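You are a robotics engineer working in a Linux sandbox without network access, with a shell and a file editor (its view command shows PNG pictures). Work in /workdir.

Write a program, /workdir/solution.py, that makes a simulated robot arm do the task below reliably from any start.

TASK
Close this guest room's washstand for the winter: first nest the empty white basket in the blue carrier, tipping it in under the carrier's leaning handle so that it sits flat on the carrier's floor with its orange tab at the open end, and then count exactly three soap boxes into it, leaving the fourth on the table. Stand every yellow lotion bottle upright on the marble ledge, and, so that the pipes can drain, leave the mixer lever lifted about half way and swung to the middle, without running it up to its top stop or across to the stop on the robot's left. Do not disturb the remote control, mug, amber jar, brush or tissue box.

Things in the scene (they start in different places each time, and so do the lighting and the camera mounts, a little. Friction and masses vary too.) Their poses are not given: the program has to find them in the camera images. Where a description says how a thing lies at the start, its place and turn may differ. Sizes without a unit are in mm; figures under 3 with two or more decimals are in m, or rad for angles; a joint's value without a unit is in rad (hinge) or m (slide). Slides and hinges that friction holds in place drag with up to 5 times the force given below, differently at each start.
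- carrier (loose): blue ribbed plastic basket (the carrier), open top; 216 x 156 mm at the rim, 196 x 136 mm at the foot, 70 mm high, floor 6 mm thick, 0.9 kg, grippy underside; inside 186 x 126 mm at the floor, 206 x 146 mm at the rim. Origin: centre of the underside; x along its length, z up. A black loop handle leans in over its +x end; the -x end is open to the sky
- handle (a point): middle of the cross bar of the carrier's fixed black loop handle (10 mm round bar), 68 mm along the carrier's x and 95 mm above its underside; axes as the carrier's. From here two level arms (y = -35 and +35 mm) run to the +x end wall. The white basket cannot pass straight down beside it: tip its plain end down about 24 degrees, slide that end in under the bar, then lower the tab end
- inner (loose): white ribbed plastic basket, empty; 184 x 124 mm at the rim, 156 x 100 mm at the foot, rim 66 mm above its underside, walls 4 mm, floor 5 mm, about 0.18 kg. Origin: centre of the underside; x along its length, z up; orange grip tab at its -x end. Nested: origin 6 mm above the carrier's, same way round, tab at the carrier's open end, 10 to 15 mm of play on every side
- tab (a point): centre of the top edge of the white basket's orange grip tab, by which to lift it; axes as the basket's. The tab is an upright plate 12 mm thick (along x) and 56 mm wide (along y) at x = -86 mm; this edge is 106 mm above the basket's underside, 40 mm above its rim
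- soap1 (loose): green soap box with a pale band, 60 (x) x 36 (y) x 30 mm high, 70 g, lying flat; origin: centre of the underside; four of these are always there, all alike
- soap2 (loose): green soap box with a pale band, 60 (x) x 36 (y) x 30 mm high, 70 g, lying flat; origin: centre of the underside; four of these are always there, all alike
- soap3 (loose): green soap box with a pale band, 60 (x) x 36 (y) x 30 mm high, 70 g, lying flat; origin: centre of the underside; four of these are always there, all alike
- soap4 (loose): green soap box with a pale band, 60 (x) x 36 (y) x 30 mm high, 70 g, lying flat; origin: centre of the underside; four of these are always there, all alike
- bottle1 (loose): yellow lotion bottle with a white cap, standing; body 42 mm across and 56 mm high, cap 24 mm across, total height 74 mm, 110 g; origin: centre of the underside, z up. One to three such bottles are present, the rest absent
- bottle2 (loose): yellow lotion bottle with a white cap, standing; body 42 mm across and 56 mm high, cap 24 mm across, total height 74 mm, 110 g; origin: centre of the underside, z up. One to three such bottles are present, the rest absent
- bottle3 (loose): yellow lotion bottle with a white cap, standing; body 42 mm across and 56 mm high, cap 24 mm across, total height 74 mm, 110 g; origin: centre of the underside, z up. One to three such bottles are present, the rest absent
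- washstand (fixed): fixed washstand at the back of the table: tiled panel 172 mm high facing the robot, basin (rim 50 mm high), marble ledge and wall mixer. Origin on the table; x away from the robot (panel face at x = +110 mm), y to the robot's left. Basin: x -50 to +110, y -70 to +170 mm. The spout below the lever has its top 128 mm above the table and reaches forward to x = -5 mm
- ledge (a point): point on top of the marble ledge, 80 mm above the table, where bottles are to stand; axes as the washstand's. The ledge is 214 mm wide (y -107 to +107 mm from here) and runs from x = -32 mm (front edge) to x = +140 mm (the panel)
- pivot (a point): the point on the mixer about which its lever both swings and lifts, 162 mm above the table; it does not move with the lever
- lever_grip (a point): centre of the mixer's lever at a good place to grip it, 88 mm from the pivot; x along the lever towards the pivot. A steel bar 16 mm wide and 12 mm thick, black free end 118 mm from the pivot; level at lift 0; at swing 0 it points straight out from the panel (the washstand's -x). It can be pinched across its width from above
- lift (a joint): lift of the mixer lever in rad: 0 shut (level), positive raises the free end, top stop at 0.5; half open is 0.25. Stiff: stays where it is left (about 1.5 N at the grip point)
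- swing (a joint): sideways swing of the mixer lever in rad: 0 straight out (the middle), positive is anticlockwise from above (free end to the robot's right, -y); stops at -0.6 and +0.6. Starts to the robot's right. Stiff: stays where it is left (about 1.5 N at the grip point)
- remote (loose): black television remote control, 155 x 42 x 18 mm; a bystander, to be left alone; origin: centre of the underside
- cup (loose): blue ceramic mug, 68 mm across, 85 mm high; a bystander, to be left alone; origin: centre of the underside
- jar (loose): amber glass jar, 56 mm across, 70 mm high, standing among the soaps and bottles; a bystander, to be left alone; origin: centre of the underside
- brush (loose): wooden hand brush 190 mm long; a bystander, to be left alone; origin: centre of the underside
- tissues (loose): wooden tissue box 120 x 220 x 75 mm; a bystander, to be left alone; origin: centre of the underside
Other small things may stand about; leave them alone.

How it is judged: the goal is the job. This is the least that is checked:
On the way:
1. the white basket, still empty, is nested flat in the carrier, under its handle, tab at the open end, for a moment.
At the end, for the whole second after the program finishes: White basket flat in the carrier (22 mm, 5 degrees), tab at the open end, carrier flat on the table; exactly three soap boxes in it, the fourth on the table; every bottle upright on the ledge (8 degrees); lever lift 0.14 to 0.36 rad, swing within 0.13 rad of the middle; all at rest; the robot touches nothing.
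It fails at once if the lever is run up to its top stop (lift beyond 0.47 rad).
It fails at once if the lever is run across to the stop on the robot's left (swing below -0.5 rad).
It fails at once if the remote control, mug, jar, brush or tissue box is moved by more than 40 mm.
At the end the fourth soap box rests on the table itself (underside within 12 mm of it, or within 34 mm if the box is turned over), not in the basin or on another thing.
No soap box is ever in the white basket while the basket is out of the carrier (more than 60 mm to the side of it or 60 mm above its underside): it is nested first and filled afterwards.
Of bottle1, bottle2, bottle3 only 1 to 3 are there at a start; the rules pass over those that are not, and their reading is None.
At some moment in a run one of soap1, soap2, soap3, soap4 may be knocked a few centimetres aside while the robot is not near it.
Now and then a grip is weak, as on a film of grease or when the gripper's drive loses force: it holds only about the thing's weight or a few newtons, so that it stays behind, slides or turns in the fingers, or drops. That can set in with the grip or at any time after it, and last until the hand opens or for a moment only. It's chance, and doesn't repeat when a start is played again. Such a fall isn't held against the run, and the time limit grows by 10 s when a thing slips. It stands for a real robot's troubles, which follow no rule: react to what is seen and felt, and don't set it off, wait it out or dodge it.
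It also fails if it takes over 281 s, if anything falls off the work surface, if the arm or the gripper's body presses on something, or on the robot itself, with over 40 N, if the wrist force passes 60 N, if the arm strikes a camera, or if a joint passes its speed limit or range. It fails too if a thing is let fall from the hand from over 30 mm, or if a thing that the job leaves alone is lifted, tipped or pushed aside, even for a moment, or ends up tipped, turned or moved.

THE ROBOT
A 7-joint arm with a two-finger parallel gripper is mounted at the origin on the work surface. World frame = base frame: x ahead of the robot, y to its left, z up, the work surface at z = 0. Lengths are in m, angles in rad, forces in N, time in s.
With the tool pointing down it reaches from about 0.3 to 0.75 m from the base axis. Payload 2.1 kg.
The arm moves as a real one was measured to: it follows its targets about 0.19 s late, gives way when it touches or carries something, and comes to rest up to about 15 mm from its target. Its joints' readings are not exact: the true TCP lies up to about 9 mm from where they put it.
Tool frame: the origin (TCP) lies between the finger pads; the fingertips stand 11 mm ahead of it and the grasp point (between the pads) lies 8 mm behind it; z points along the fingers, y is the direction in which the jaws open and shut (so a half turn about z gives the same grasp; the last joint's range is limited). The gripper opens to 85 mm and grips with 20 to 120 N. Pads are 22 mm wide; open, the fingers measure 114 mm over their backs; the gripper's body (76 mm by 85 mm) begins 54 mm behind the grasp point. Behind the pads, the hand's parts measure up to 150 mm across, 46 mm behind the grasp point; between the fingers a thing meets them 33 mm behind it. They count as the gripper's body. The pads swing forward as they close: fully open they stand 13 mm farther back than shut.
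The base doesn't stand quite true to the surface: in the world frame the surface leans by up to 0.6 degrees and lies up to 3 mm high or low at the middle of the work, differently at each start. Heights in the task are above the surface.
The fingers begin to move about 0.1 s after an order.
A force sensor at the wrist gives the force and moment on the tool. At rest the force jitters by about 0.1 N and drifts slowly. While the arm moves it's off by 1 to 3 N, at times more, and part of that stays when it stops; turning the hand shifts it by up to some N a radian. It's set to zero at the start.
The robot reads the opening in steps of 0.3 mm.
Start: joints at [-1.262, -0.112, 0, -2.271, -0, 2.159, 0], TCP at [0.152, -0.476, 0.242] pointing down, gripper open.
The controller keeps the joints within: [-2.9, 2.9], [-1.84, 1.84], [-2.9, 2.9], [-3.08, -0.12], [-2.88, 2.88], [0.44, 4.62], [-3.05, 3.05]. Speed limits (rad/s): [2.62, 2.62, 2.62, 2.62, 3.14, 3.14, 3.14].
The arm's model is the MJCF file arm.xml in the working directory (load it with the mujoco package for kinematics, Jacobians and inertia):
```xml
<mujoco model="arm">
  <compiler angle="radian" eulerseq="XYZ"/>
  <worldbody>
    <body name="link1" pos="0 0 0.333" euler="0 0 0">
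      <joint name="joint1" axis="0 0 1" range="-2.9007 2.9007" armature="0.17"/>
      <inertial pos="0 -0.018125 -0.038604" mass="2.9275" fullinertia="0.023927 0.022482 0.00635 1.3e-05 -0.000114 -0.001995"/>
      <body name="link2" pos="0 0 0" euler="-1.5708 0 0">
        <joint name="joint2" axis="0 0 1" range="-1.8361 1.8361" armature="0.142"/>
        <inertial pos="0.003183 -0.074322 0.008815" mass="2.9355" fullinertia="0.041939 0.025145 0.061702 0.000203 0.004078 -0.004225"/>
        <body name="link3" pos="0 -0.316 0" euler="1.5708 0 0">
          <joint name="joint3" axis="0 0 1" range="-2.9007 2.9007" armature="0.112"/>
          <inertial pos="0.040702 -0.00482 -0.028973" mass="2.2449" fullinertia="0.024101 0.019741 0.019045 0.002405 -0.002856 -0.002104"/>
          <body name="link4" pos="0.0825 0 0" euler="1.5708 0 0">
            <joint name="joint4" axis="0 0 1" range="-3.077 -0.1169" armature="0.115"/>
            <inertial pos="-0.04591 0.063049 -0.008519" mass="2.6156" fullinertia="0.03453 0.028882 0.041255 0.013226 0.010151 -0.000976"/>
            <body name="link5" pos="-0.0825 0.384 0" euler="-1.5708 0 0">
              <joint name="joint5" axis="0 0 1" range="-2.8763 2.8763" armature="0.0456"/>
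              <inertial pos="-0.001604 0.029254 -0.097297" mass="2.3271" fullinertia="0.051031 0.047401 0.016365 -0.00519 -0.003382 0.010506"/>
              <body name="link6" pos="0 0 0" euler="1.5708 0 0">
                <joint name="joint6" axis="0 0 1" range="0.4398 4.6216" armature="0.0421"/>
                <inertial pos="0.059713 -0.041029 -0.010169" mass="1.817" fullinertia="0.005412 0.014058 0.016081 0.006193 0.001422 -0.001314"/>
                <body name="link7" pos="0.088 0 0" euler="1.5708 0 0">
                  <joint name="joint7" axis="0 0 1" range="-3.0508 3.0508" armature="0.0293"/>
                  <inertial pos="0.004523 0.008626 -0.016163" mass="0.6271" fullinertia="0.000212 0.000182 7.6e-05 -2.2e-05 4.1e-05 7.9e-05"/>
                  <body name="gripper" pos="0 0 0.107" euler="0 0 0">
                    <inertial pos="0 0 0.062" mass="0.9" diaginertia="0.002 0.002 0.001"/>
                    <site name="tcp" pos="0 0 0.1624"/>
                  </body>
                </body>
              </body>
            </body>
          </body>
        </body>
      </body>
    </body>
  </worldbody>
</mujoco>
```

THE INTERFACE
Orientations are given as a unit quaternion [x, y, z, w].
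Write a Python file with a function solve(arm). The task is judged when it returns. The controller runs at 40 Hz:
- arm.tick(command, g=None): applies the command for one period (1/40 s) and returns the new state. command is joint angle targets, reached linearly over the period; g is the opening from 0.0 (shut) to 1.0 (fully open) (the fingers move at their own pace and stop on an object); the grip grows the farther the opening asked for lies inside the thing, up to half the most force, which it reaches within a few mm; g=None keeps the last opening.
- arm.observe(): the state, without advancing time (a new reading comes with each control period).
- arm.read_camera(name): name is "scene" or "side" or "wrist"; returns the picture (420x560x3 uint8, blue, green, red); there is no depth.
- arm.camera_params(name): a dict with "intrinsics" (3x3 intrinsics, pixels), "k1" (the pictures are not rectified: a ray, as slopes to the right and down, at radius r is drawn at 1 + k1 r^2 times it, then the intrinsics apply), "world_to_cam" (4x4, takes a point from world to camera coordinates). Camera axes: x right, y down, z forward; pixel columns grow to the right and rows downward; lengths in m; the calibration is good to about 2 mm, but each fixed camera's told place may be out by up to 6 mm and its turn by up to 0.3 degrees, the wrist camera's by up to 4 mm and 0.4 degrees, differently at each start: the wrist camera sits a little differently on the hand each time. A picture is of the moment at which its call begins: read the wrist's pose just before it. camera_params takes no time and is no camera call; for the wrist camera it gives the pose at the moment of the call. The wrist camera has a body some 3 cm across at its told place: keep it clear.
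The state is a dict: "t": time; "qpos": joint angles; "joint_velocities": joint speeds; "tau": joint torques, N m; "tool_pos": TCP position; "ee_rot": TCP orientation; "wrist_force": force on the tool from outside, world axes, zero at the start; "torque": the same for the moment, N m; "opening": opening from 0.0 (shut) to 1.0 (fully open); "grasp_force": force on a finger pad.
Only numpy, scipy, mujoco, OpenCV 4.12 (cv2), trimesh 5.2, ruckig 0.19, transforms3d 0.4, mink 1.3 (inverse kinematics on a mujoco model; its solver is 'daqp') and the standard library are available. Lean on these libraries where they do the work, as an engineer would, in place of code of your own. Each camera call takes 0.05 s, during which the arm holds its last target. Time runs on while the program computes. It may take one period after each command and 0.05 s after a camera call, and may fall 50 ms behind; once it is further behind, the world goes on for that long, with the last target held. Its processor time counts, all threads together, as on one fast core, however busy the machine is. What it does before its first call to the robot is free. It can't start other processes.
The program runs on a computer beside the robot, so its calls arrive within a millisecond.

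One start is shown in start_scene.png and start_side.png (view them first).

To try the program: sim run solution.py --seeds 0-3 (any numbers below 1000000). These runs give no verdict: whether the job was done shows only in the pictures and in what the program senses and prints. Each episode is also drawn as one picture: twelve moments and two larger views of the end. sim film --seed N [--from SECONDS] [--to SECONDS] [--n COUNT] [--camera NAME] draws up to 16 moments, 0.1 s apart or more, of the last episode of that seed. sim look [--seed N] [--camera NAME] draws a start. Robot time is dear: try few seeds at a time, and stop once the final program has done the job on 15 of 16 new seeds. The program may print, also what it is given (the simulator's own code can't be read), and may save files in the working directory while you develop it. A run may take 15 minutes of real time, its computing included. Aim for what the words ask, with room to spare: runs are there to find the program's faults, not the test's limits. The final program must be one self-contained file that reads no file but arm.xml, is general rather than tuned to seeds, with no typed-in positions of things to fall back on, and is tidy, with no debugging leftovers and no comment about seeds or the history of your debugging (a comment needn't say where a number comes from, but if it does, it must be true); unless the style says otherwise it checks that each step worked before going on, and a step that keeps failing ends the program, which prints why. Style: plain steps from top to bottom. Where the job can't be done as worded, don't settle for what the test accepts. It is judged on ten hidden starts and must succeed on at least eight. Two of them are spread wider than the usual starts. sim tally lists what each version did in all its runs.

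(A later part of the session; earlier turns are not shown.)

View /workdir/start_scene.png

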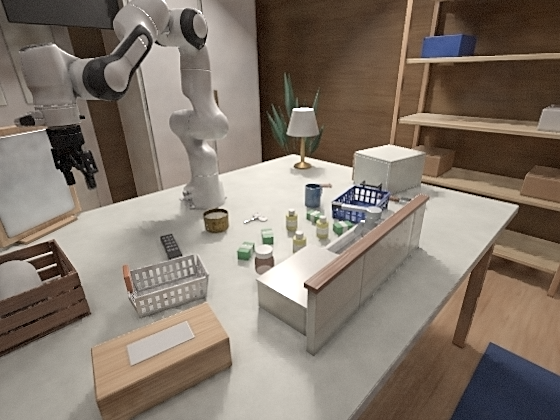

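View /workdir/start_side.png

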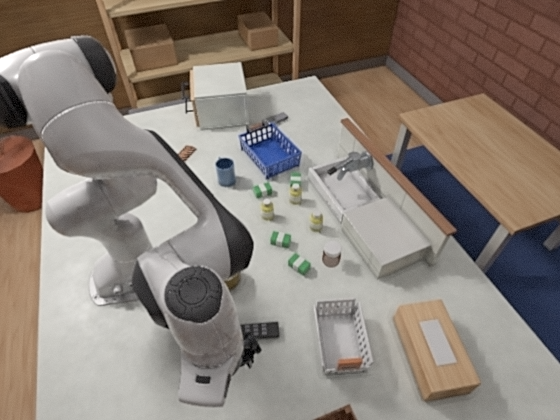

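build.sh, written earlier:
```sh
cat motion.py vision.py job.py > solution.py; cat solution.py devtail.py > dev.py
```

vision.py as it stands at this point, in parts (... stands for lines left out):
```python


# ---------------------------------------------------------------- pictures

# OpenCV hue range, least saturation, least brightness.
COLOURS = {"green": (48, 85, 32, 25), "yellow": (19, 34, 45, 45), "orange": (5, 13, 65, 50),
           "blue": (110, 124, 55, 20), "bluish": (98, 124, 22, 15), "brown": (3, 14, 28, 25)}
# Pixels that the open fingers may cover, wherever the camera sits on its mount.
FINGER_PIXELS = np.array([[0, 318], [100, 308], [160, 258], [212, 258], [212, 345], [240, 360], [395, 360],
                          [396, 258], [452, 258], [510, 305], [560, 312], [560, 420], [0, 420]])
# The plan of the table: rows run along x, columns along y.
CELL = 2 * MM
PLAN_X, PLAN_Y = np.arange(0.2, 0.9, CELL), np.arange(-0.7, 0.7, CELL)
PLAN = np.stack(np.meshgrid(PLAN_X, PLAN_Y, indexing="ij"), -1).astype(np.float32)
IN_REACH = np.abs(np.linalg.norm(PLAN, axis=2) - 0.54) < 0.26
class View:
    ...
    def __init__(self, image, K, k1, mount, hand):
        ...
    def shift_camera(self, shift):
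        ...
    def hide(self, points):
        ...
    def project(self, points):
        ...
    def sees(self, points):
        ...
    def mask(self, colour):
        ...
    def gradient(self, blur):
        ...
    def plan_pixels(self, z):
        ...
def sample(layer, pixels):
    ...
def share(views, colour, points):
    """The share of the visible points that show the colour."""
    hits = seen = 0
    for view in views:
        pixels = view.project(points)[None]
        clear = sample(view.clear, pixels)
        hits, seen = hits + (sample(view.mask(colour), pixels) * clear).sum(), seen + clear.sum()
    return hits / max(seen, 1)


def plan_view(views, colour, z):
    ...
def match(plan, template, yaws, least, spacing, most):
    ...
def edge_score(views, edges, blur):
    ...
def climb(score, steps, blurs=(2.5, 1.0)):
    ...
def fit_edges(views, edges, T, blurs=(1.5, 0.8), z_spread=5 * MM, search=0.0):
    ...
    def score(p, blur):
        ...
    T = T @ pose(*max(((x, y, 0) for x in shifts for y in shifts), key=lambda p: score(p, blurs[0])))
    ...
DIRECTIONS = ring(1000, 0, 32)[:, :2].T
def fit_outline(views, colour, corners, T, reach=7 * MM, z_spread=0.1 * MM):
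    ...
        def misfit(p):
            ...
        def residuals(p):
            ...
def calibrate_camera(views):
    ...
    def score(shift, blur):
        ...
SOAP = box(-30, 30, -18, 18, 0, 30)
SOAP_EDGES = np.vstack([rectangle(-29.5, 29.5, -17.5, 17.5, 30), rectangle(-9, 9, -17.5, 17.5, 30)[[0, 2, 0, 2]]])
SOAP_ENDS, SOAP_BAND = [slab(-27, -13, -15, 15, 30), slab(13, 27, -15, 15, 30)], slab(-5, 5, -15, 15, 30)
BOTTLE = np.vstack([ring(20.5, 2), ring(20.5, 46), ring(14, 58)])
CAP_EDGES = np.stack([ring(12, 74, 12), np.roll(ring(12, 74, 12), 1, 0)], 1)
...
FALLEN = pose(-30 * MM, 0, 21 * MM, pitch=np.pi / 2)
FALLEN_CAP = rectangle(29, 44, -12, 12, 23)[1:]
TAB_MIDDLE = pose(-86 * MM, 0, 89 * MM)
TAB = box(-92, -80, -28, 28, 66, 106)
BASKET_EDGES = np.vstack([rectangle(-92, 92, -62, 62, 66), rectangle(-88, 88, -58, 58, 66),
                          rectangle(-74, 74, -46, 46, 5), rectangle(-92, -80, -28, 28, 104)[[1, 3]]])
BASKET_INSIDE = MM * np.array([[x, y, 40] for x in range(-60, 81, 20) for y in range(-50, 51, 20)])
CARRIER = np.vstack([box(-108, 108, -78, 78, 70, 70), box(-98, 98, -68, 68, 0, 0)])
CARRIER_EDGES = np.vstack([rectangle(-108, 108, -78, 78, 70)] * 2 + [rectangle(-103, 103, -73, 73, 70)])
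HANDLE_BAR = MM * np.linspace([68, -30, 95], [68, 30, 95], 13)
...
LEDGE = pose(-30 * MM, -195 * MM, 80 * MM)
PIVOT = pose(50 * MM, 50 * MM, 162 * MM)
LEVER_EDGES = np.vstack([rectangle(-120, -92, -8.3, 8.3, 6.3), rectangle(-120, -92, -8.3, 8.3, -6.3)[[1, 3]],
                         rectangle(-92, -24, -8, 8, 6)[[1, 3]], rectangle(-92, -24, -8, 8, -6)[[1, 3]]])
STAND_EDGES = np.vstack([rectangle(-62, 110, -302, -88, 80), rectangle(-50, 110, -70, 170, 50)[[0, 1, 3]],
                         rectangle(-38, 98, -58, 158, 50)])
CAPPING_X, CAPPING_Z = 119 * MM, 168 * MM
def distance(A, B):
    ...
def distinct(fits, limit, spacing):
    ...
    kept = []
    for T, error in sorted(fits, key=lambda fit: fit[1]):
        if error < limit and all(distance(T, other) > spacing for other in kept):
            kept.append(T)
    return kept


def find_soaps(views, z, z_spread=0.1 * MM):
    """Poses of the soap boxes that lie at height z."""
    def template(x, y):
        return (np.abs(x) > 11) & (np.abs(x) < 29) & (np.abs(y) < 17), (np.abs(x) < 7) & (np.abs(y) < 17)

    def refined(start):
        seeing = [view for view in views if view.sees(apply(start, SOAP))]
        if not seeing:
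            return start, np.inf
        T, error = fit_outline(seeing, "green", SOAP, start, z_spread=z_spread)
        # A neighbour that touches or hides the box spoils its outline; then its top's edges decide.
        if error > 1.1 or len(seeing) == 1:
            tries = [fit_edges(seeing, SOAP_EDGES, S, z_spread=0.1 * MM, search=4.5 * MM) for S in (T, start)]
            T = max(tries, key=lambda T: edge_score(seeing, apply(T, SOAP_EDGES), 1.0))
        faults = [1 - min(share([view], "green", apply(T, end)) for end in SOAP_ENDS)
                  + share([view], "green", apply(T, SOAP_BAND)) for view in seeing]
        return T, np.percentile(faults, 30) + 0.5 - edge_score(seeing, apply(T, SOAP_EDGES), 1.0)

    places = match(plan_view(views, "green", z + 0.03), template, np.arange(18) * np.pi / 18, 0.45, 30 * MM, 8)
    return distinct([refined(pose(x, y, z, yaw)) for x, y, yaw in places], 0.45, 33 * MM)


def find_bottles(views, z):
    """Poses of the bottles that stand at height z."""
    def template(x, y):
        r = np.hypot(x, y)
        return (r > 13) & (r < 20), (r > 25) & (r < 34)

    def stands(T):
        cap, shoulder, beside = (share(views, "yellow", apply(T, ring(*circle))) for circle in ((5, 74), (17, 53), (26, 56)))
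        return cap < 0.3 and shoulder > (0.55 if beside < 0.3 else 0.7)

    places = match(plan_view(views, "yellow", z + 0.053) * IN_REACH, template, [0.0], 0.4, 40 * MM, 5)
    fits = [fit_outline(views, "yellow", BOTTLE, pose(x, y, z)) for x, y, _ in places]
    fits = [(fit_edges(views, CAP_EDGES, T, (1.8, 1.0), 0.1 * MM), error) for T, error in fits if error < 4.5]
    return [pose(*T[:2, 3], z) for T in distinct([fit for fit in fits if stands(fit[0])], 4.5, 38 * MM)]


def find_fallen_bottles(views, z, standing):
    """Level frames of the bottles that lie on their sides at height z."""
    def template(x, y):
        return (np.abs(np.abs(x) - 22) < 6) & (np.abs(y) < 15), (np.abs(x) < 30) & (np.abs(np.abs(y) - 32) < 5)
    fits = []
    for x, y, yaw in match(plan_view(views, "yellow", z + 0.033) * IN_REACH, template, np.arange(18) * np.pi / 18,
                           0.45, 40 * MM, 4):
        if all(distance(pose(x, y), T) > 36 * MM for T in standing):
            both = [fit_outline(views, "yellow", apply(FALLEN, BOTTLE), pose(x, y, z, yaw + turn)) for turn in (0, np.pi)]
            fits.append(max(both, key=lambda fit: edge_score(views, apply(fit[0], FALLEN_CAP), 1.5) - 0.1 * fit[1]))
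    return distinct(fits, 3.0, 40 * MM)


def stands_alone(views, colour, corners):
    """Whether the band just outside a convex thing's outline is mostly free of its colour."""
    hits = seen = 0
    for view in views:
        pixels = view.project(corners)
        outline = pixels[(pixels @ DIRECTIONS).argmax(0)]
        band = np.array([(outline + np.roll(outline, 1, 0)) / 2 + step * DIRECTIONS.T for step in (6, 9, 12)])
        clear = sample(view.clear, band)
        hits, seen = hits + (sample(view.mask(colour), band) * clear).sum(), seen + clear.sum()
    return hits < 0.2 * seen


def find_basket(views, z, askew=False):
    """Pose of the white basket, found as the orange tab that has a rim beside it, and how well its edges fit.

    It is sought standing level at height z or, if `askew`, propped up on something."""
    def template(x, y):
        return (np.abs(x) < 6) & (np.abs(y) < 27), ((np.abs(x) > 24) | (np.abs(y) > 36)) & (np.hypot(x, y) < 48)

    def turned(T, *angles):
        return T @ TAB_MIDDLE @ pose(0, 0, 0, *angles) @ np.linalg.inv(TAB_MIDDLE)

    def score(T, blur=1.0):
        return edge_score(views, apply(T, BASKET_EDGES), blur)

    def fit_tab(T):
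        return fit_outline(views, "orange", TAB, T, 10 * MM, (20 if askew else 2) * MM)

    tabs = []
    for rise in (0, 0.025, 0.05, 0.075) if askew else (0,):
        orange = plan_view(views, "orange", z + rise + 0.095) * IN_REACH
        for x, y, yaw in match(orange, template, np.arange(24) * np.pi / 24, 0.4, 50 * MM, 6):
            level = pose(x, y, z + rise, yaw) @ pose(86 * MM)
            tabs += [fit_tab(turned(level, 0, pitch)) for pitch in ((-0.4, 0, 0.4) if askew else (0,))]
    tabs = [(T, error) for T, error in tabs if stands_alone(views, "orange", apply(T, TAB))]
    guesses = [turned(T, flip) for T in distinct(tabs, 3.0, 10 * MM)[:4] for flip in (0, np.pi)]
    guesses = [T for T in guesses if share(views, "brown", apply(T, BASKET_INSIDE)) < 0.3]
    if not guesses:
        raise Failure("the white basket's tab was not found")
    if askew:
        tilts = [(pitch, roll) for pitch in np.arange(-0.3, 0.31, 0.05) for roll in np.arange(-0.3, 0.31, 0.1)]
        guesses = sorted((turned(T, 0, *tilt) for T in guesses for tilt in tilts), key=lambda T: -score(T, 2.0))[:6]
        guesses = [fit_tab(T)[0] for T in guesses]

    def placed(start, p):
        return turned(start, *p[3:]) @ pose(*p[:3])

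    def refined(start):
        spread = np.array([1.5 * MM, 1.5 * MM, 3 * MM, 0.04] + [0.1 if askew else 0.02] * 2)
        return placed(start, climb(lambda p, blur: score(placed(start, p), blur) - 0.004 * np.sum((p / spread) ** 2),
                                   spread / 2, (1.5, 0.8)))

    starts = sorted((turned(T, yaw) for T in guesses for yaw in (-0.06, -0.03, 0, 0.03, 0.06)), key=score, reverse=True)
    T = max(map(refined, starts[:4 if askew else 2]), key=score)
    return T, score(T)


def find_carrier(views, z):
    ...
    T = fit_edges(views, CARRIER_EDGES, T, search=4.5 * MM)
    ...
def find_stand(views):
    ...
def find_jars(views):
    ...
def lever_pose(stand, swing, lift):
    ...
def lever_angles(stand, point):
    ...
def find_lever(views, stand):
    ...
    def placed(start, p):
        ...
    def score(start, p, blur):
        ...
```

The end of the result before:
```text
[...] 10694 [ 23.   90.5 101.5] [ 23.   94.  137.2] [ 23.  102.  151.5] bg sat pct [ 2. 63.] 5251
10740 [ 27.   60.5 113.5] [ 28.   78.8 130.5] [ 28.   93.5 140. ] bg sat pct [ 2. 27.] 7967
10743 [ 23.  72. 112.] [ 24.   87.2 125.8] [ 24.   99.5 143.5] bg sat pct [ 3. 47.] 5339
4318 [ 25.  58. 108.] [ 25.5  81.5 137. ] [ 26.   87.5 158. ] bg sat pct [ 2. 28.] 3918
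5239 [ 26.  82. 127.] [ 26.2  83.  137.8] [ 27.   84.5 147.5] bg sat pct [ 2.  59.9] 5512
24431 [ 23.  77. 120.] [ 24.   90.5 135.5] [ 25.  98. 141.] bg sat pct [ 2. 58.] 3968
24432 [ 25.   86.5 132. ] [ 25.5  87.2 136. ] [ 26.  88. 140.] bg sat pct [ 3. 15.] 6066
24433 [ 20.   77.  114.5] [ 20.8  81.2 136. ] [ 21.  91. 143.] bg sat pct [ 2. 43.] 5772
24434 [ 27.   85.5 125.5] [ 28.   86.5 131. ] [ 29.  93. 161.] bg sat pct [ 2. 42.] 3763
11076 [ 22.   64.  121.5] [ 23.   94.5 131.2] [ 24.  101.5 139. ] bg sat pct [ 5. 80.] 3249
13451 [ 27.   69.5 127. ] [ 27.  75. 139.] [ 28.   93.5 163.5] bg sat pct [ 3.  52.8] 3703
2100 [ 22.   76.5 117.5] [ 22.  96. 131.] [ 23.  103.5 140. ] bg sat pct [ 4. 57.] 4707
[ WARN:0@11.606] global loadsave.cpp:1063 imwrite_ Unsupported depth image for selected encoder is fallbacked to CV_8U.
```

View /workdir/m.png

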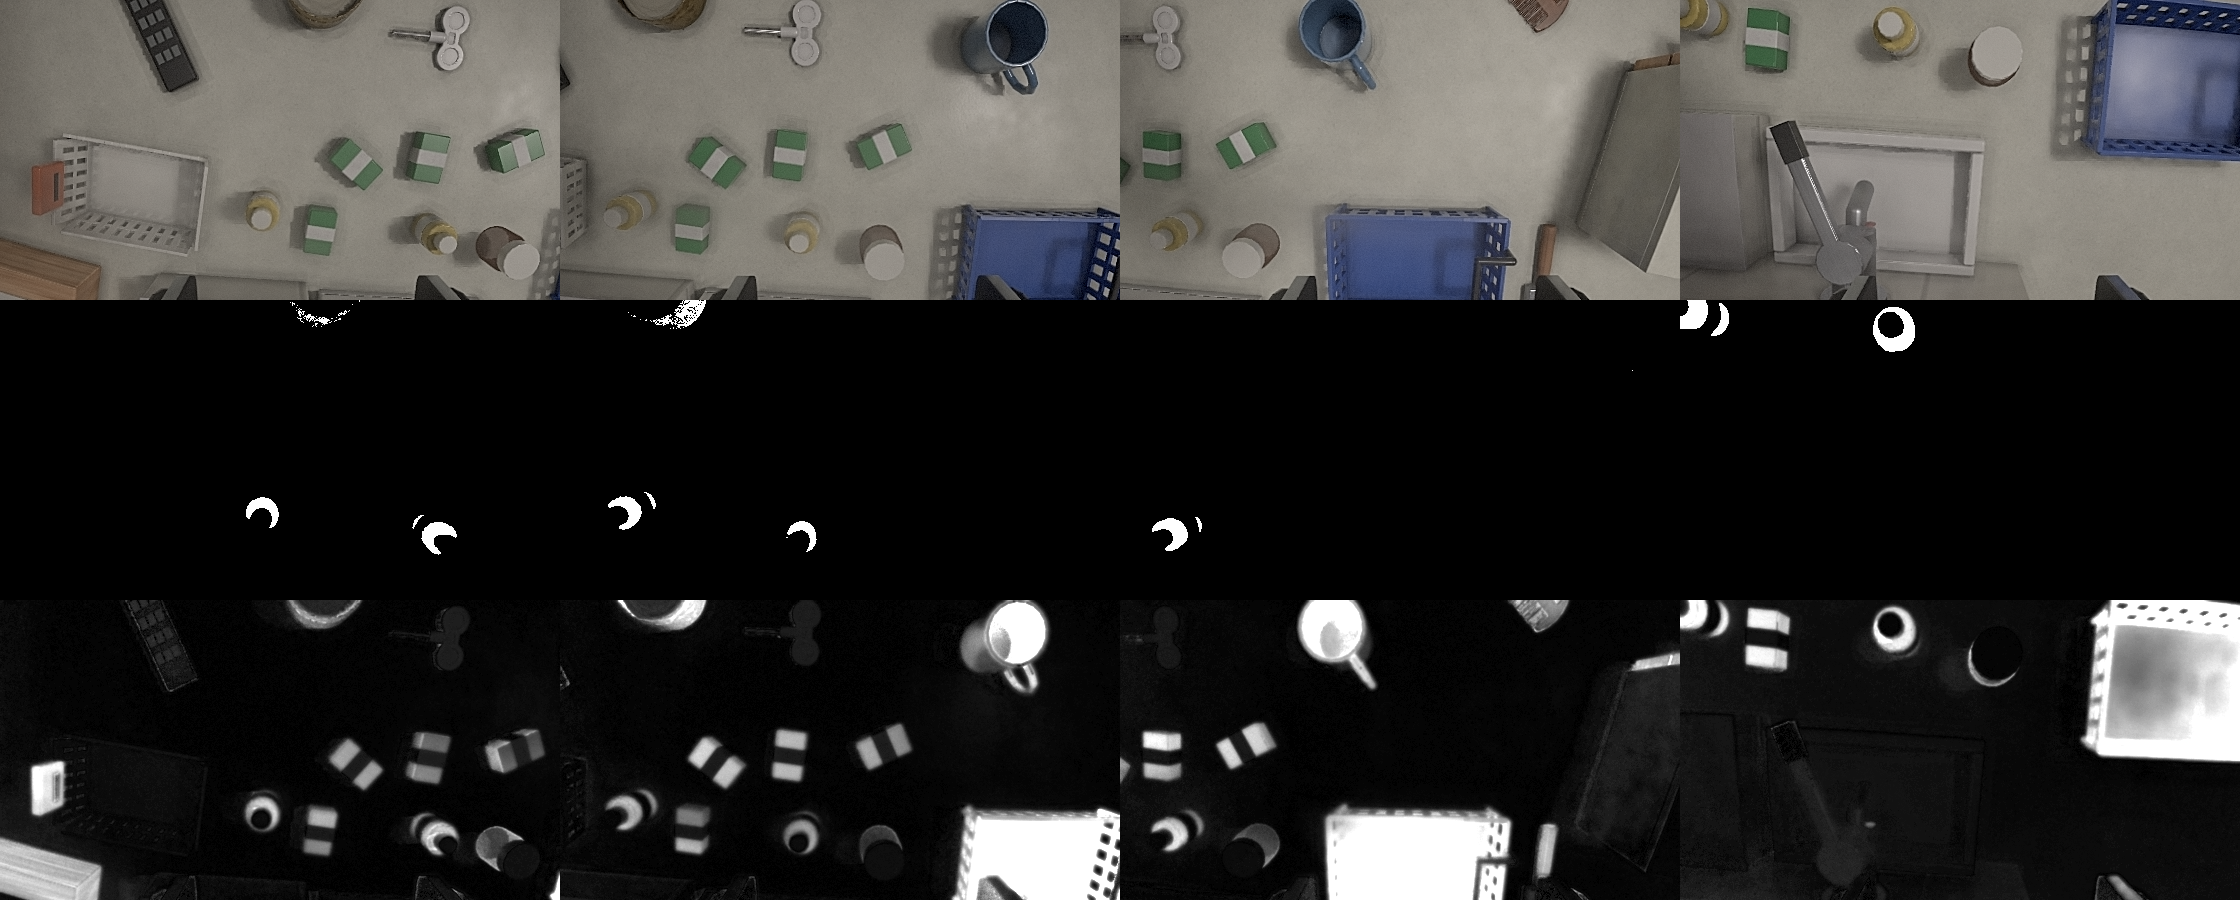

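```bash
cd /workdir && cat > d4.py <<'E'
exec(open('off.py').read())
S=[7529,7523,7527,7528,8636,8639,8642,8645,9684,9687,9692,9695,10691,10694,10740,10743,4318,5239,24431,24432,24433,24434,11076,13451,2100]
def st(V,P,smin=15):
    H=[]
    for v in V:
        if v.sees(P):
            u=v.project(P)[None];h=sample(v.hsv,u)[0][sample(v.clear,u)[0]>.99];h=h[h[:,1]>smin]
            if len(h)>3:H.append(np.r_[np.median(h,0)])
    return np.array(H)
for n in S:
    V,L,t=load(n);V=V[:6]
    s=find_soaps(V[:4],0);B=find_basket(V,0)[0];C=find_carrier(V,0);W=find_stand(V[-2:])
    g=np.vstack([st(V[:4],apply(T,np.vstack(SOAP_ENDS)),5) for T in s])
    o=st(V,apply(B,slab(-90,-82,-24,24,104,3)));c=st(V,apply(C,slab(-80,50,-50,50,6)));cap=st(V,apply(W,slab(108,130,-300,200,168)))
    hs=V[0].hsv[240:320,100:400].reshape(-1,3);hs=hs[hs[:,1]>40]
    r=lambda H:f'h{H[:,0].min():.0f}-{H[:,0].max():.0f} s{H[:,1].min():.0f}-{H[:,1].max():.0f} v{H[:,2].min():.0f}'
    print(n,'green',r(g),'| tab',r(o),'| blue',r(c),'| capping',r(cap),'| wood',np.percentile(hs[:,0],[5,50,95]),np.median(hs[:,1]))
E
python d4.py
```

```text
Traceback (most recent call last):
  File "/workdir/d4.py", line 17, in <module>
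    print(n,'green',r(g),'| tab',r(o),'| blue',r(c),'| capping',r(cap),'| wood',np.percentile(hs[:,0],[5,50,95]),np.median(hs[:,1]))
                                                                ~^^^^^
  File "/workdir/d4.py", line 16, in <lambda>
    r=lambda H:f'h{H[:,0].min():.0f}-{H[:,0].max():.0f} s{H[:,1].min():.0f}-{H[:,1].max():.0f} v{H[:,2].min():.0f}'
                   ~^^^^^
IndexError: too many indices for array: array is 1-dimensional, but 2 were indexed
```

```bash
cd /workdir && sed -i "s/cap=st(V,apply(W,slab(108,130,-300,200,168)))/cap=st(V,apply(W,slab(110,128,-120,-60,168)))/; s/r=lambda H:f'h/r=lambda H:'-' if not len(H) else f'h/" d4.py && python d4.py
```

```text
7529 green h67-69 s74-84 v109 | tab h8-9 s104-117 v99 | blue h112-113 s139-143 v129 | capping h11-11 s82-82 v113 | wood [ 9. 17. 18.] 68.0
7523 green h67-68 s68-97 v88 | tab h7-8 s116-124 v149 | blue h113-113 s147-158 v113 | capping - | wood [14. 14. 15.] 68.0
7527 green h65-66 s32-97 v91 | tab h8-8 s93-107 v144 | blue h112-113 s112-140 v113 | capping h12-12 s100-100 v121 | wood [10. 16. 17.] 71.0
7528 green h65-68 s66-94 v72 | tab h9-9 s104-124 v147 | blue h113-113 s134-146 v118 | capping - | wood [15. 16. 17.] 65.0
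8636 green h64-66 s56-78 v82 | tab h9-9 s106-118 v138 | blue h112-113 s116-146 v107 | capping h10-10 s95-95 v99 | wood [15. 17. 18.] 61.0
8639 green h66-66 s49-92 v105 | tab h8-8 s122-122 v141 | blue h113-114 s102-143 v126 | capping h11-11 s88-88 v148 | wood [12. 14. 15.] 81.0
8642 green h66-74 s32-80 v74 | tab h7-7 s99-105 v112 | blue h113-114 s68-132 v135 | capping h12-12 s93-93 v107 | wood [12. 13. 14.] 69.0
8645 green h65-67 s84-92 v76 | tab h9-9 s122-122 v145 | blue h113-113 s136-143 v114 | capping h11-11 s98-98 v97 | wood [13. 14. 15.] 69.0
9684 green h67-69 s49-88 v93 | tab h9-9 s101-101 v148 | blue h113-113 s131-143 v130 | capping h10-10 s57-57 v126 | wood [15. 16. 17.] 72.0
9687 green h67-68 s71-101 v87 | tab h9-10 s120-123 v134 | blue h113-114 s132-154 v85 | capping h11-11 s97-97 v88 | wood [15. 16. 17.] 72.0
9692 green h65-66 s34-94 v77 | tab h9-9 s115-115 v130 | blue h112-113 s137-159 v102 | capping - | wood [10. 14. 15.] 67.0
9695 green h67-69 s61-85 v85 | tab h7-8 s106-129 v126 | blue h114-114 s122-141 v105 | capping h11-11 s99-110 v103 | wood [ 7. 14. 15.] 68.0
10691 green h67-68 s86-99 v112 | tab h10-10 s118-118 v157 | blue h112-112 s137-144 v114 | capping h12-13 s97-98 v149 | wood [13. 15. 16.] 77.0
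10694 green h67-68 s70-94 v68 | tab h8-8 s120-120 v142 | blue h113-113 s137-139 v107 | capping h11-11 s95-104 v90 | wood [15. 16. 17.] 67.0
10740 green h66-70 s32-95 v106 | tab h8-8 s113-123 v134 | blue h113-113 s125-143 v141 | capping h11-11 s91-91 v104 | wood [14. 16. 17.] 85.0
10743 green h67-68 s74-96 v101 | tab h8-8 s122-133 v139 | blue h113-113 s138-138 v157 | capping h10-10 s81-81 v137 | wood [13. 16. 17.] 80.0
4318 green h65-67 s50-76 v66 | tab h7-7 s99-99 v150 | blue h113-114 s119-150 v107 | capping h10-10 s98-98 v110 | wood [14. 15. 16.] 71.0
5239 green h42-69 s8-102 v78 | tab h9-9 s114-120 v146 | blue h112-112 s160-164 v126 | capping h11-11 s96-96 v87 | wood [17. 18. 19.] 61.0
24431 green h67-68 s71-95 v101 | tab h9-10 s117-127 v135 | blue h113-113 s138-153 v115 | capping h10-10 s65-65 v122 | wood [13. 14. 15.] 78.0
24432 green h67-68 s80-101 v96 | tab h9-9 s118-121 v127 | blue h113-114 s132-146 v96 | capping - | wood [13. 13. 14.] 68.0
24433 green h67-68 s66-82 v110 | tab h8-8 s101-112 v146 | blue h113-115 s76-136 v116 | capping h11-11 s82-82 v112 | wood [12. 13. 14.] 67.0
24434 green h67-68 s82-92 v97 | tab h8-9 s118-131 v127 | blue h112-112 s145-148 v121 | capping - | wood [ 9. 16. 17.] 74.0
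11076 green h65-66 s51-94 v78 | tab h10-10 s122-122 v141 | blue h113-114 s99-137 v119 | capping h12-12 s102-102 v110 | wood [15. 16. 16.] 81.0
13451 green h65-66 s66-91 v97 | tab h8-9 s106-140 v93 | blue h112-112 s140-147 v111 | capping h10-10 s104-104 v103 | wood [15. 16. 17.] 74.0
2100 green h66-68 s62-100 v91 | tab h8-8 s125-125 v140 | blue h113-114 s101-142 v121 | capping h12-12 s93-93 v102 | wood [14. 15. 16.] 64.0
```

```bash
cd /workdir && cat > d5.py <<'E'
exec(open('off.py').read())
COLOURS['yellow']=eval(sys.argv[1])
S=[7529,7523,7527,7528,8636,8639,8642,8645,9684,9687,9692,9695,10691,10694,10740,10743,4318,5239,24431,24432,24433,24434,11076,13451,2100]
def template(x, y):
    r = np.hypot(x, y)
    return (r > 13) & (r < 20), (r > 25) & (r < 34)
for n in S:
    V,L,t=load(n);views=V[:6];z=0
    P=plan_view(views, "yellow", z + 0.053) * IN_REACH
    cnt=lambda th:len(match(P, template, [0.0], th, 40 * MM, 6))
    ths=np.arange(.2,.9,.05);c=np.array([cnt(th) for th in ths])
    out=[]
    for k,(x,y,_) in enumerate(match(P, template, [0.0], 0.2, 40 * MM, 6)):
        T,e=fit_outline(views, "yellow", BOTTLE, pose(x, y, z));T=fit_edges(views, CAP_EDGES, T, (1.8, 1.0), 0.1 * MM)
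        sh=[share(views, "yellow", apply(T, ring(*circle))) for circle in ((5, 74), (17, 53), (26, 56))]
        out.append(f'({x*1e3:.0f},{y*1e3:.0f}) m{ths[c>k].max():.2f} e{e:.1f} c{sh[0]:.2f} s{sh[1]:.2f} b{sh[2]:.2f}')
    print(n,' | '.join(out), 'fallen',len(find_fallen_bottles(views,0,find_bottles(views,0))))
E
python d5.py "(19,34,45,45)"; echo; python d5.py "(18,36,32,45)"
```

```text
7529 (400,180) m0.80 e2.7 c0.00 s0.88 b0.11 | (436,44) m0.70 e2.9 c0.00 s0.77 b0.18 | (442,-32) m0.65 e3.0 c0.00 s0.76 b0.00 | (264,-152) m0.20 e4.9 c0.25 s0.12 b0.09 fallen 0
7523 (424,60) m0.70 e1.3 c0.00 s0.81 b0.15 | (506,54) m0.70 e2.0 c0.00 s0.77 b0.15 | (264,-154) m0.20 e3.5 c0.02 s0.07 b0.09 fallen 0
7527 (530,-128) m0.65 e1.8 c0.00 s0.79 b0.16 fallen 0
7528 (486,-88) m0.70 e1.9 c0.00 s0.80 b0.17 | (266,-152) m0.20 e5.2 c0.00 s0.14 b0.09 fallen 0
8636 (416,-136) m0.75 e1.0 c0.00 s0.83 b0.14 | (524,126) m0.70 e2.6 c0.00 s0.77 b0.17 | (568,-28) m0.70 e3.4 c0.00 s0.83 b0.23 fallen 0
8639 (446,196) m0.70 e3.6 c0.00 s0.80 b0.10 | (506,-80) m0.70 e3.5 c0.00 s0.75 b0.19 | (268,-150) m0.20 e3.2 c0.00 s0.28 b0.12 fallen 0
8642 (490,-182) m0.70 e3.7 c0.00 s0.76 b0.18 | (522,40) m0.65 e3.7 c0.09 s0.34 b0.25 | (268,-154) m0.20 e8.7 c0.23 s0.15 b0.11 fallen 0
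8645 (464,132) m0.70 e3.1 c0.00 s0.76 b0.15 | (266,-154) m0.20 e7.8 c0.00 s0.18 b0.14 fallen 0
9684 (448,-6) m0.70 e3.2 c0.00 s0.82 b0.10 | (518,136) m0.70 e3.0 c0.00 s0.74 b0.16 fallen 0
9687 (428,36) m0.75 e1.5 c0.00 s0.82 b0.13 | (570,-44) m0.75 e1.5 c0.00 s0.84 b0.24 | (506,26) m0.70 e2.2 c0.00 s0.78 b0.16 | (266,-148) m0.20 e2.9 c0.17 s0.08 b0.14 fallen 1
9692 (420,-10) m0.75 e2.9 c0.00 s0.84 b0.14 | (514,14) m0.70 e2.9 c0.00 s0.79 b0.19 | (264,-152) m0.20 e4.2 c0.26 s0.12 b0.09 fallen 0
9695 (438,36) m0.75 e3.0 c0.00 s0.79 b0.12 | (518,-162) m0.70 e2.1 c0.00 s0.80 b0.14 fallen 0
10691 (438,-240) m0.70 e2.6 c0.00 s0.82 b0.16 | (418,-138) m0.70 e1.1 c0.00 s0.81 b0.16 | (268,-152) m0.20 e4.0 c0.00 s0.30 b0.19 fallen 0
10694 (414,158) m0.75 e2.5 c0.00 s0.84 b0.15 | (436,-240) m0.75 e2.9 c0.00 s0.82 b0.12 fallen 0
10740 (488,-190) m0.70 e1.7 c0.00 s0.79 b0.18 | (544,-48) m0.60 e3.2 c0.00 s0.64 b0.23 | (266,-152) m0.25 e6.5 c0.00 s0.18 b0.14 fallen 0
10743 (538,-54) m0.70 e2.2 c0.00 s0.81 b0.22 | (476,-84) m0.65 e1.9 c0.00 s0.76 b0.19 | (266,-152) m0.20 e7.3 c0.00 s0.28 b0.20 fallen 0
4318 (546,-156) m0.70 e1.9 c0.00 s0.75 b0.16 | (264,-150) m0.20 e4.9 c0.00 s0.26 b0.15 fallen 0
5239 (420,158) m0.75 e2.8 c0.00 s0.82 b0.14 | (506,132) m0.70 e2.2 c0.00 s0.77 b0.16 | (620,-408) m0.25 e7.2 c0.12 s0.31 b0.26 | (552,-560) m0.20 einf c0.00 s0.24 b0.22 | (266,-152) m0.20 e10.5 c0.01 s0.11 b0.11 fallen 0
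24431 (420,-56) m0.75 e3.0 c0.00 s0.84 b0.11 | (550,120) m0.70 e1.9 c0.00 s0.78 b0.18 fallen 0
24432 (624,212) m0.70 e1.7 c0.00 s0.80 b0.17 | (266,-152) m0.20 e7.4 c0.00 s0.18 b0.15 fallen 0
24433 (442,-176) m0.70 e1.5 c0.00 s0.82 b0.14 | (558,62) m0.70 e2.0 c0.00 s0.80 b0.16 | (480,116) m0.70 e1.7 c0.00 s0.77 b0.19 | (266,-150) m0.20 e3.7 c0.04 s0.12 b0.11 fallen 0
24434 (528,-170) m0.70 e1.9 c0.00 s0.79 b0.17 | (264,-152) m0.20 e5.0 c0.27 s0.12 b0.10 fallen 0
11076 (458,192) m0.75 e3.0 c0.00 s0.82 b0.19 | (514,-214) m0.65 e2.2 c0.00 s0.74 b0.14 | (264,-152) m0.25 e7.1 c0.02 s0.17 b0.12 fallen 0
13451 (546,-24) m0.75 e3.0 c0.00 s0.86 b0.20 | (520,-130) m0.70 e1.8 c0.00 s0.79 b0.15 | (266,-154) m0.20 e7.1 c0.23 s0.10 b0.06 fallen 0
2100 (454,-46) m0.70 e2.9 c0.00 s0.78 b0.10 | (512,48) m0.70 e2.0 c0.00 s0.79 b0.16 fallen 0

7529 (400,182) m0.80 e2.6 c0.00 s0.91 b0.15 | (442,-32) m0.70 e3.0 c0.00 s0.80 b0.05 | (436,44) m0.70 e1.6 c0.00 s0.80 b0.22 | (264,-150) m0.30 e4.9 c0.07 s0.17 b0.16 fallen 0
7523 (424,60) m0.75 e1.4 c0.00 s0.83 b0.17 | (506,54) m0.70 e2.0 c0.00 s0.80 b0.18 | (264,-154) m0.30 e5.2 c0.06 s0.19 b0.16 fallen 1
7527 (530,-128) m0.70 e1.7 c0.00 s0.81 b0.20 | (268,-140) m0.25 e2.8 c0.33 s0.27 b0.17 | (282,-100) m0.20 e3.2 c0.41 s0.26 b0.18 fallen 0
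7528 (488,-88) m0.70 e1.8 c0.00 s0.83 b0.20 | (266,-152) m0.25 e6.5 c0.07 s0.32 b0.18 fallen 0
8636 (416,-136) m0.75 e1.0 c0.00 s0.83 b0.18 | (568,-28) m0.70 e2.3 c0.00 s0.88 b0.27 | (524,126) m0.70 e1.6 c0.00 s0.80 b0.19 | (264,-150) m0.25 e3.8 c0.02 s0.32 b0.21 | (284,-96) m0.20 e3.6 c0.03 s0.31 b0.18 fallen 0
8639 (446,196) m0.75 e3.5 c0.00 s0.86 b0.12 | (506,-80) m0.70 e2.5 c0.00 s0.77 b0.22 | (266,-148) m0.25 e3.1 c0.13 s0.44 b0.27 | (280,-104) m0.20 e3.0 c0.17 s0.43 b0.24 fallen 0
8642 (520,40) m0.70 e2.1 c0.00 s0.81 b0.16 | (490,-182) m0.70 e1.9 c0.00 s0.80 b0.21 | (268,-154) m0.25 e3.1 c0.36 s0.18 b0.12 | (284,-96) m0.20 e4.2 c0.00 s0.29 b0.23 fallen 0
8645 (464,132) m0.70 e1.5 c0.00 s0.79 b0.19 | (266,-152) m0.25 e3.7 c0.01 s0.38 b0.17 | (282,-98) m0.20 e3.7 c0.01 s0.26 b0.26 fallen 0
9684 (448,-6) m0.75 e3.2 c0.00 s0.83 b0.11 | (518,136) m0.75 e2.0 c0.00 s0.80 b0.18 fallen 0
9687 (428,36) m0.75 e1.4 c0.00 s0.84 b0.17 | (570,-44) m0.75 e1.6 c0.00 s0.87 b0.27 | (506,26) m0.70 e1.7 c0.00 s0.79 b0.20 | (264,-148) m0.25 e3.6 c0.08 s0.30 b0.20 | (284,-102) m0.20 e3.0 c0.00 s0.33 b0.23 fallen 1
9692 (420,-12) m0.80 e2.9 c0.00 s0.87 b0.18 | (514,14) m0.70 e2.4 c0.00 s0.82 b0.21 | (262,-148) m0.30 e2.5 c0.24 s0.32 b0.20 | (258,-108) m0.20 e2.9 c0.51 s0.23 b0.18 fallen 0
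9695 (440,36) m0.75 e1.6 c0.00 s0.83 b0.13 | (520,-162) m0.75 e2.0 c0.00 s0.81 b0.16 | (264,-150) m0.25 e3.4 c0.00 s0.39 b0.19 | (282,-102) m0.20 e3.4 c0.00 s0.39 b0.19 fallen 0
10691 (438,-240) m0.75 e1.5 c0.00 s0.85 b0.18 | (418,-138) m0.75 e1.1 c0.00 s0.83 b0.17 | (268,-150) m0.25 e3.4 c0.24 s0.59 b0.37 | (258,-110) m0.20 einf c0.00 s0.59 b0.49 fallen 0
10694 (414,158) m0.80 e1.1 c0.00 s0.84 b0.18 | (436,-240) m0.75 e2.9 c0.00 s0.84 b0.14 | (270,-146) m0.25 e3.3 c0.19 s0.27 b0.14 | (284,-96) m0.20 e3.2 c0.00 s0.35 b0.23 fallen 0
10740 (488,-190) m0.70 e1.6 c0.00 s0.81 b0.21 | (544,-48) m0.65 e3.0 c0.04 s0.74 b0.29 | (264,-152) m0.30 e2.7 c0.12 s0.50 b0.28 | (280,-104) m0.20 e3.5 c0.32 s0.34 b0.23 fallen 0
10743 (538,-54) m0.70 e1.6 c0.00 s0.85 b0.24 | (476,-86) m0.65 e1.3 c0.00 s0.80 b0.26 | (266,-150) m0.25 e3.1 c0.09 s0.36 b0.18 | (282,-102) m0.20 e3.5 c0.09 s0.45 b0.44 fallen 0
4318 (546,-156) m0.75 e1.8 c0.00 s0.80 b0.19 | (264,-148) m0.30 e3.6 c0.02 s0.40 b0.22 | (284,-96) m0.20 e3.9 c0.11 s0.22 b0.23 fallen 0
5239 (420,160) m0.75 e1.3 c0.00 s0.83 b0.16 | (506,132) m0.70 e2.0 c0.00 s0.79 b0.19 | (586,-476) m0.45 e5.3 c0.57 s0.77 b0.46 | (576,-518) m0.40 e8.2 c0.00 s0.43 b0.47 | (604,-438) m0.40 e3.1 c0.30 s0.82 b0.65 | (638,-412) m0.40 e4.8 c0.83 s0.70 b0.61 fallen 1
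24431 (420,-56) m0.80 e3.0 c0.00 s0.85 b0.16 | (550,120) m0.75 e1.3 c0.00 s0.80 b0.21 | (266,-146) m0.25 e2.9 c0.10 s0.49 b0.34 | (282,-96) m0.20 e3.5 c0.64 s0.24 b0.17 fallen 0
24432 (624,212) m0.70 e1.8 c0.00 s0.82 b0.21 | (266,-150) m0.30 e4.0 c0.00 s0.25 b0.20 | (286,-96) m0.20 e4.1 c0.00 s0.30 b0.22 fallen 0
24433 (442,-176) m0.75 e1.3 c0.00 s0.83 b0.16 | (480,116) m0.70 e1.7 c0.00 s0.79 b0.23 | (558,62) m0.70 e2.0 c0.00 s0.82 b0.21 | (266,-150) m0.25 e4.4 c0.07 s0.24 b0.17 fallen 0
24434 (528,-170) m0.70 e1.9 c0.00 s0.81 b0.21 | (264,-154) m0.25 e3.5 c0.36 s0.21 b0.13 fallen 0
11076 (458,192) m0.75 e1.3 c0.00 s0.85 b0.21 | (514,-214) m0.65 e2.2 c0.00 s0.80 b0.18 | (264,-150) m0.30 e2.8 c0.05 s0.33 b0.25 | (282,-98) m0.20 e4.2 c0.11 s0.25 b0.19 fallen 0
13451 (546,-24) m0.75 e1.9 c0.00 s0.90 b0.24 | (520,-130) m0.70 e1.6 c0.00 s0.81 b0.18 | (264,-152) m0.30 e2.7 c0.43 s0.28 b0.15 | (258,-112) m0.20 e2.9 c0.04 s0.16 b0.46 fallen 0
2100 (454,-46) m0.70 e2.0 c0.00 s0.81 b0.16 | (512,48) m0.70 e2.0 c0.00 s0.81 b0.21 | (268,-152) m0.25 e3.2 c0.45 s0.22 b0.12 | (284,-96) m0.20 e3.6 c0.00 s0.37 b0.23 fallen 0
```

```bash
cd /workdir && python - <<'E'
v=open('vision.py').read()
v=v.replace('''COLOURS = {"green": (48, 85, 32, 25), "yellow": (19, 34, 45, 45), "orange": (5, 13, 65, 50),
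           "blue": (110, 124, 55, 20),''','''COLOURS = {"green": (48, 88, 25, 25), "yellow": (18, 36, 33, 45), "orange": (4, 13, 65, 50),
           "blue": (109, 124, 55, 20),''')
v=v.replace('np.arange(18) * np.pi / 18, 0.45, 30 * MM, 8)','np.arange(18) * np.pi / 18, 0.5, 30 * MM, 8)')
a=v.index('def stands_alone'); b=v.index('def find_basket')
sa=v[a:b]; v=v[:a]+v[b:]
sa=sa.replace('def stands_alone(views, colour, corners):\n    """Whether the band just outside a convex thing\'s outline is mostly free of its colour."""','def spill(views, colour, corners):\n    """The share of the band just outside a convex thing\'s outline that shows the colour."""').replace('return hits < 0.2 * seen','return hits / max(seen, 1)')
v=v.replace('if stands_alone(views, "orange", apply(T, TAB))]','if spill(views, "orange", apply(T, TAB)) < 0.2]')
v=v.replace('def find_soaps',sa+'def find_soaps')
a=v.index('def find_bottles'); b=v.index('def find_basket')
v=v[:a]+'''def find_bottles(views, z):
    """Poses of the bottles that stand at height z."""
    def template(x, y):
        r = np.hypot(x, y)
        return (r > 13) & (r < 20), (r > 25) & (r < 34)

    def refined(start, seeing):
        """The pose, and how far it is from showing a pale cap on a yellow shoulder."""
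        T = pose(*fit_edges(seeing, CAP_EDGES, start, (1.8, 1.0), 0.1 * MM, search=3 * MM)[:2, 3], z)
        cap, shoulder = (share(seeing, "yellow", apply(T, ring(*circle))) for circle in ((7, 74), (17, 53)))
        return T, 1 - shoulder + cap + spill(seeing, "yellow", apply(T, BOTTLE)) - edge_score(seeing, apply(T, CAP_EDGES), 1.0)

    fits = []
    for x, y, _ in match(plan_view(views, "yellow", z + 0.053) * IN_REACH, template, [0.0], 0.45, 40 * MM, 5):
        start = pose(x, y, z)
        seeing = [view for view in views if view.sees(apply(start, BOTTLE))]
        if seeing:
            fits += [refined(T, seeing) for T in (start, fit_outline(seeing, "yellow", BOTTLE, start)[0])]
    return distinct(fits, 0.25, 38 * MM)


def find_fallen_bottles(views, z, standing):
    """Level frames of the bottles that lie on their sides at height z."""
    def template(x, y):
        return (np.abs(np.abs(x) - 22) < 6) & (np.abs(y) < 15), (np.abs(x) < 30) & (np.abs(np.abs(y) - 32) < 5)

    def has_label(T):
        foot, label, neck = (share(views, "yellow", apply(T, slab(x - 2, x + 2, -8, 8, 41, 2))) for x in (-25, -5, 17))
        print('   label',round(foot,2),round(label,2),round(neck,2),round(spill(views,"yellow",apply(T@FALLEN,BOTTLE)),2))
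        return min(foot, neck) - label > 0.3

    fits = []
    for x, y, yaw in match(plan_view(views, "yellow", z + 0.033) * IN_REACH, template, np.arange(18) * np.pi / 18,
                           0.45, 40 * MM, 4):
        if all(distance(pose(x, y), T) > 36 * MM for T in standing):
            both = [fit_outline(views, "yellow", apply(FALLEN, BOTTLE), pose(x, y, z, yaw + turn)) for turn in (0, np.pi)]
            fits.append(max(both, key=lambda fit: edge_score(views, apply(fit[0], FALLEN_CAP), 1.5) - 0.1 * fit[1]))
    return [T for T in distinct(fits, 3.0, 40 * MM) if has_label(T)]


'''+v[b:]
open('vision.py','w').write(v)
E
sh build.sh
cat > d6.py <<'E'
exec(open('off.py').read())
_d=distinct
LAST=[]
def distinct(fits,limit,spacing):
    LAST[:]=_d(fits,9,spacing); LAST[:]=[(T,e) for T,e in fits if any(T is k for k in LAST)]; return _d(fits,limit,spacing)
S=[7529,7523,7527,7528,8636,8639,8642,8645,9684,9687,9692,9695,10691,10694,10740,10743,4318,5239,24431,24432,24433,24434,11076,13451,2100]
good=[];bad=[];miss=0;tot=0;err=[]
for n in S:
    V,L,t=load(n);V=V[:6]
    t0=time.time();b=find_bottles(V,0);print(n,len(b),[round(float(e),2) for _,e in LAST],round(time.time()-t0,2))
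    find_fallen_bottles(V,0,b)
    for i,v in enumerate(V):
        one=find_bottles([v],0)
        for T,e in LAST:
            d=min(distance(T,B) for B in b)
            (good if d<.008 else bad).append((round(float(e),2),n,i,round(d*1e3)))
            if d<.008: err.append(d*1e3)
        for B in b:
            c=apply(np.linalg.inv(np.linalg.inv(v.to_camera)),B[:3,3]);ang=np.degrees(np.arctan(np.hypot(*(np.linalg.inv(v.to_camera)[:2,3]-B[:2,3]))/.4))
            if v.sees(apply(B,BOTTLE)) and ang<25:
                tot+=1
                if not any(distance(T,B)<.008 for T in one): miss+=1;print('   miss',i,round(ang))
        find_fallen_bottles([v],0,one)
print(miss,tot,np.percentile([g[0] for g in good],[5,50,90,99])*100,sorted(bad)[:20],np.percentile(err,[50,90,99]))
E
python d6.py
```

```text
7529 3 [-0.27, -0.21, -0.15] 0.5
7523 2 [-0.27, -0.16] 0.47
   label 0.84 0.0 0.62 0.26
   label 0.59 0.0 0.6 0.28
   label 0.09 0.32 0.97 0.0
7527 1 [-0.14] 0.33
   label 0.0 0.22 0.43 0.06
   label 0.0 0.0 0.27 0.08
   label 0.0 0.44 0.98 0.0
7528 1 [-0.1] 0.25
   label 0.14 0.96 1.0 0.01
   label 1.0 0.24 0.07 0.0
   label 0.15 0.0 0.0 0.0
8636 3 [-0.3, -0.16, -0.17] 0.74
8639 2 [-0.29, -0.14] 0.43
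8642 2 [-0.19, -0.16] 0.51
   label 1.0 0.21 0.18 0.01
   label 0.09 0.28 0.95 0.0
   label 0.99 0.85 0.0 0.0
8645 1 [-0.17] 0.28
   label 0.0 0.26 0.01 0.05
   label 0.0 0.0 0.01 0.05
9684 2 [-0.13, -0.16] 0.5
   label 0.0 0.34 1.0 0.0
   label 0.0 0.21 1.0 0.0
9687 3 [-0.23, -0.3, -0.14] 0.67
   label 0.78 0.03 0.08 0.37
   label 0.22 0.86 1.0 0.0
   label 1.0 0.0 0.0 0.21
   label 1.0 0.94 0.75 0.2
9692 2 [-0.29, -0.26] 0.4
   label 1.0 0.32 0.29 0.04
9695 2 [-0.32, -0.2] 0.46
   label 0.04 0.25 0.99 0.0
   label 0.12 0.31 1.0 0.02
   label 0.0 0.23 1.0 0.0
10691 2 [-0.22, -0.25] 0.38
   label 0.0 0.0 0.0 0.16
10694 2 [-0.26, -0.22] 0.4
10740 2 [-0.16, 0.14] 0.56
   label 0.0 0.51 1.0 0.0
   label 1.0 0.6 0.13 0.01
   label 0.97 1.0 0.0 0.0
10743 2 [-0.11, -0.15] 0.48
   label 0.79 0.0 0.0 0.0
   label 0.0 0.19 1.0 0.11
4318 1 [-0.2] 0.35
   label 1.0 0.21 0.14 0.0
   label 0.03 0.48 1.0 0.0
   label 0.32 0.53 0.98 0.02
5239 2 [-0.21, -0.15, 1.07] 0.71
   label 0.36 0.27 0.47 0.36
   label 0.0 0.25 0.22 0.06
   label 0.85 0.88 0.84 0.4
   label 0.42 0.59 0.47 0.23
   label 0.33 0.28 0.51 0.2
   label 0.85 0.95 0.31 0.43
   label 0.91 1.0 0.18 0.46
24431 2 [-0.3, -0.29] 0.44
24432 1 [-0.2] 0.19
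   label 1.0 0.21 0.24 0.01
   label 0.45 1.0 0.0 0.06
   label 0.08 0.34 1.0 0.0
24433 3 [-0.28, -0.17, -0.15] 0.64
   label 0.0 0.22 0.46 0.02
   label 0.81 1.0 0.35 0.0
24434 1 [-0.19] 0.34
   label 0.0 0.49 0.64 0.08
   label 0.97 0.61 0.13 0.02
   label 0.0 0.31 1.0 0.0
11076 2 [-0.26, -0.12] 0.4
   label 1.0 0.21 0.3 0.01
13451 2 [-0.16, -0.12] 0.62
   label 0.77 0.0 0.24 0.18
   label 1.0 0.21 0.22 0.03
   label 0.05 0.35 0.99 0.0
   label 1.0 0.89 0.32 0.0
2100 2 [-0.25, -0.18] 0.52
   label 0.0 0.0 0.28 0.06
   label 0.0 0.0 0.03 0.02
   label 0.0 0.0 0.0 0.0
0 81 [-50.  -23.   -9.   -2.2] [(-0.17, 10740, 2, 13), (-0.1, 11076, 2, 13), (-0.08, 10691, 2, 13), (-0.03, 2100, 0, 10), (-0.03, 8639, 1, 9), (-0.03, 10740, 3, 8), (-0.03, 11076, 4, 10), (-0.02, 10743, 3, 14), (-0.01, 13451, 3, 13), (0.06, 24432, 1, 16), (0.09, 7529, 0, 214), (0.1, 24431, 0, 184), (0.13, 7523, 0, 258), (0.14, 10743, 0, 226), (0.16, 8639, 0, 257), (0.16, 10740, 0, 236), (0.17, 10691, 0, 162), (0.26, 4318, 0, 285), (0.26, 8636, 0, 154), (0.27, 10740, 0, 11)] [1.5 3.5 6.9]
```

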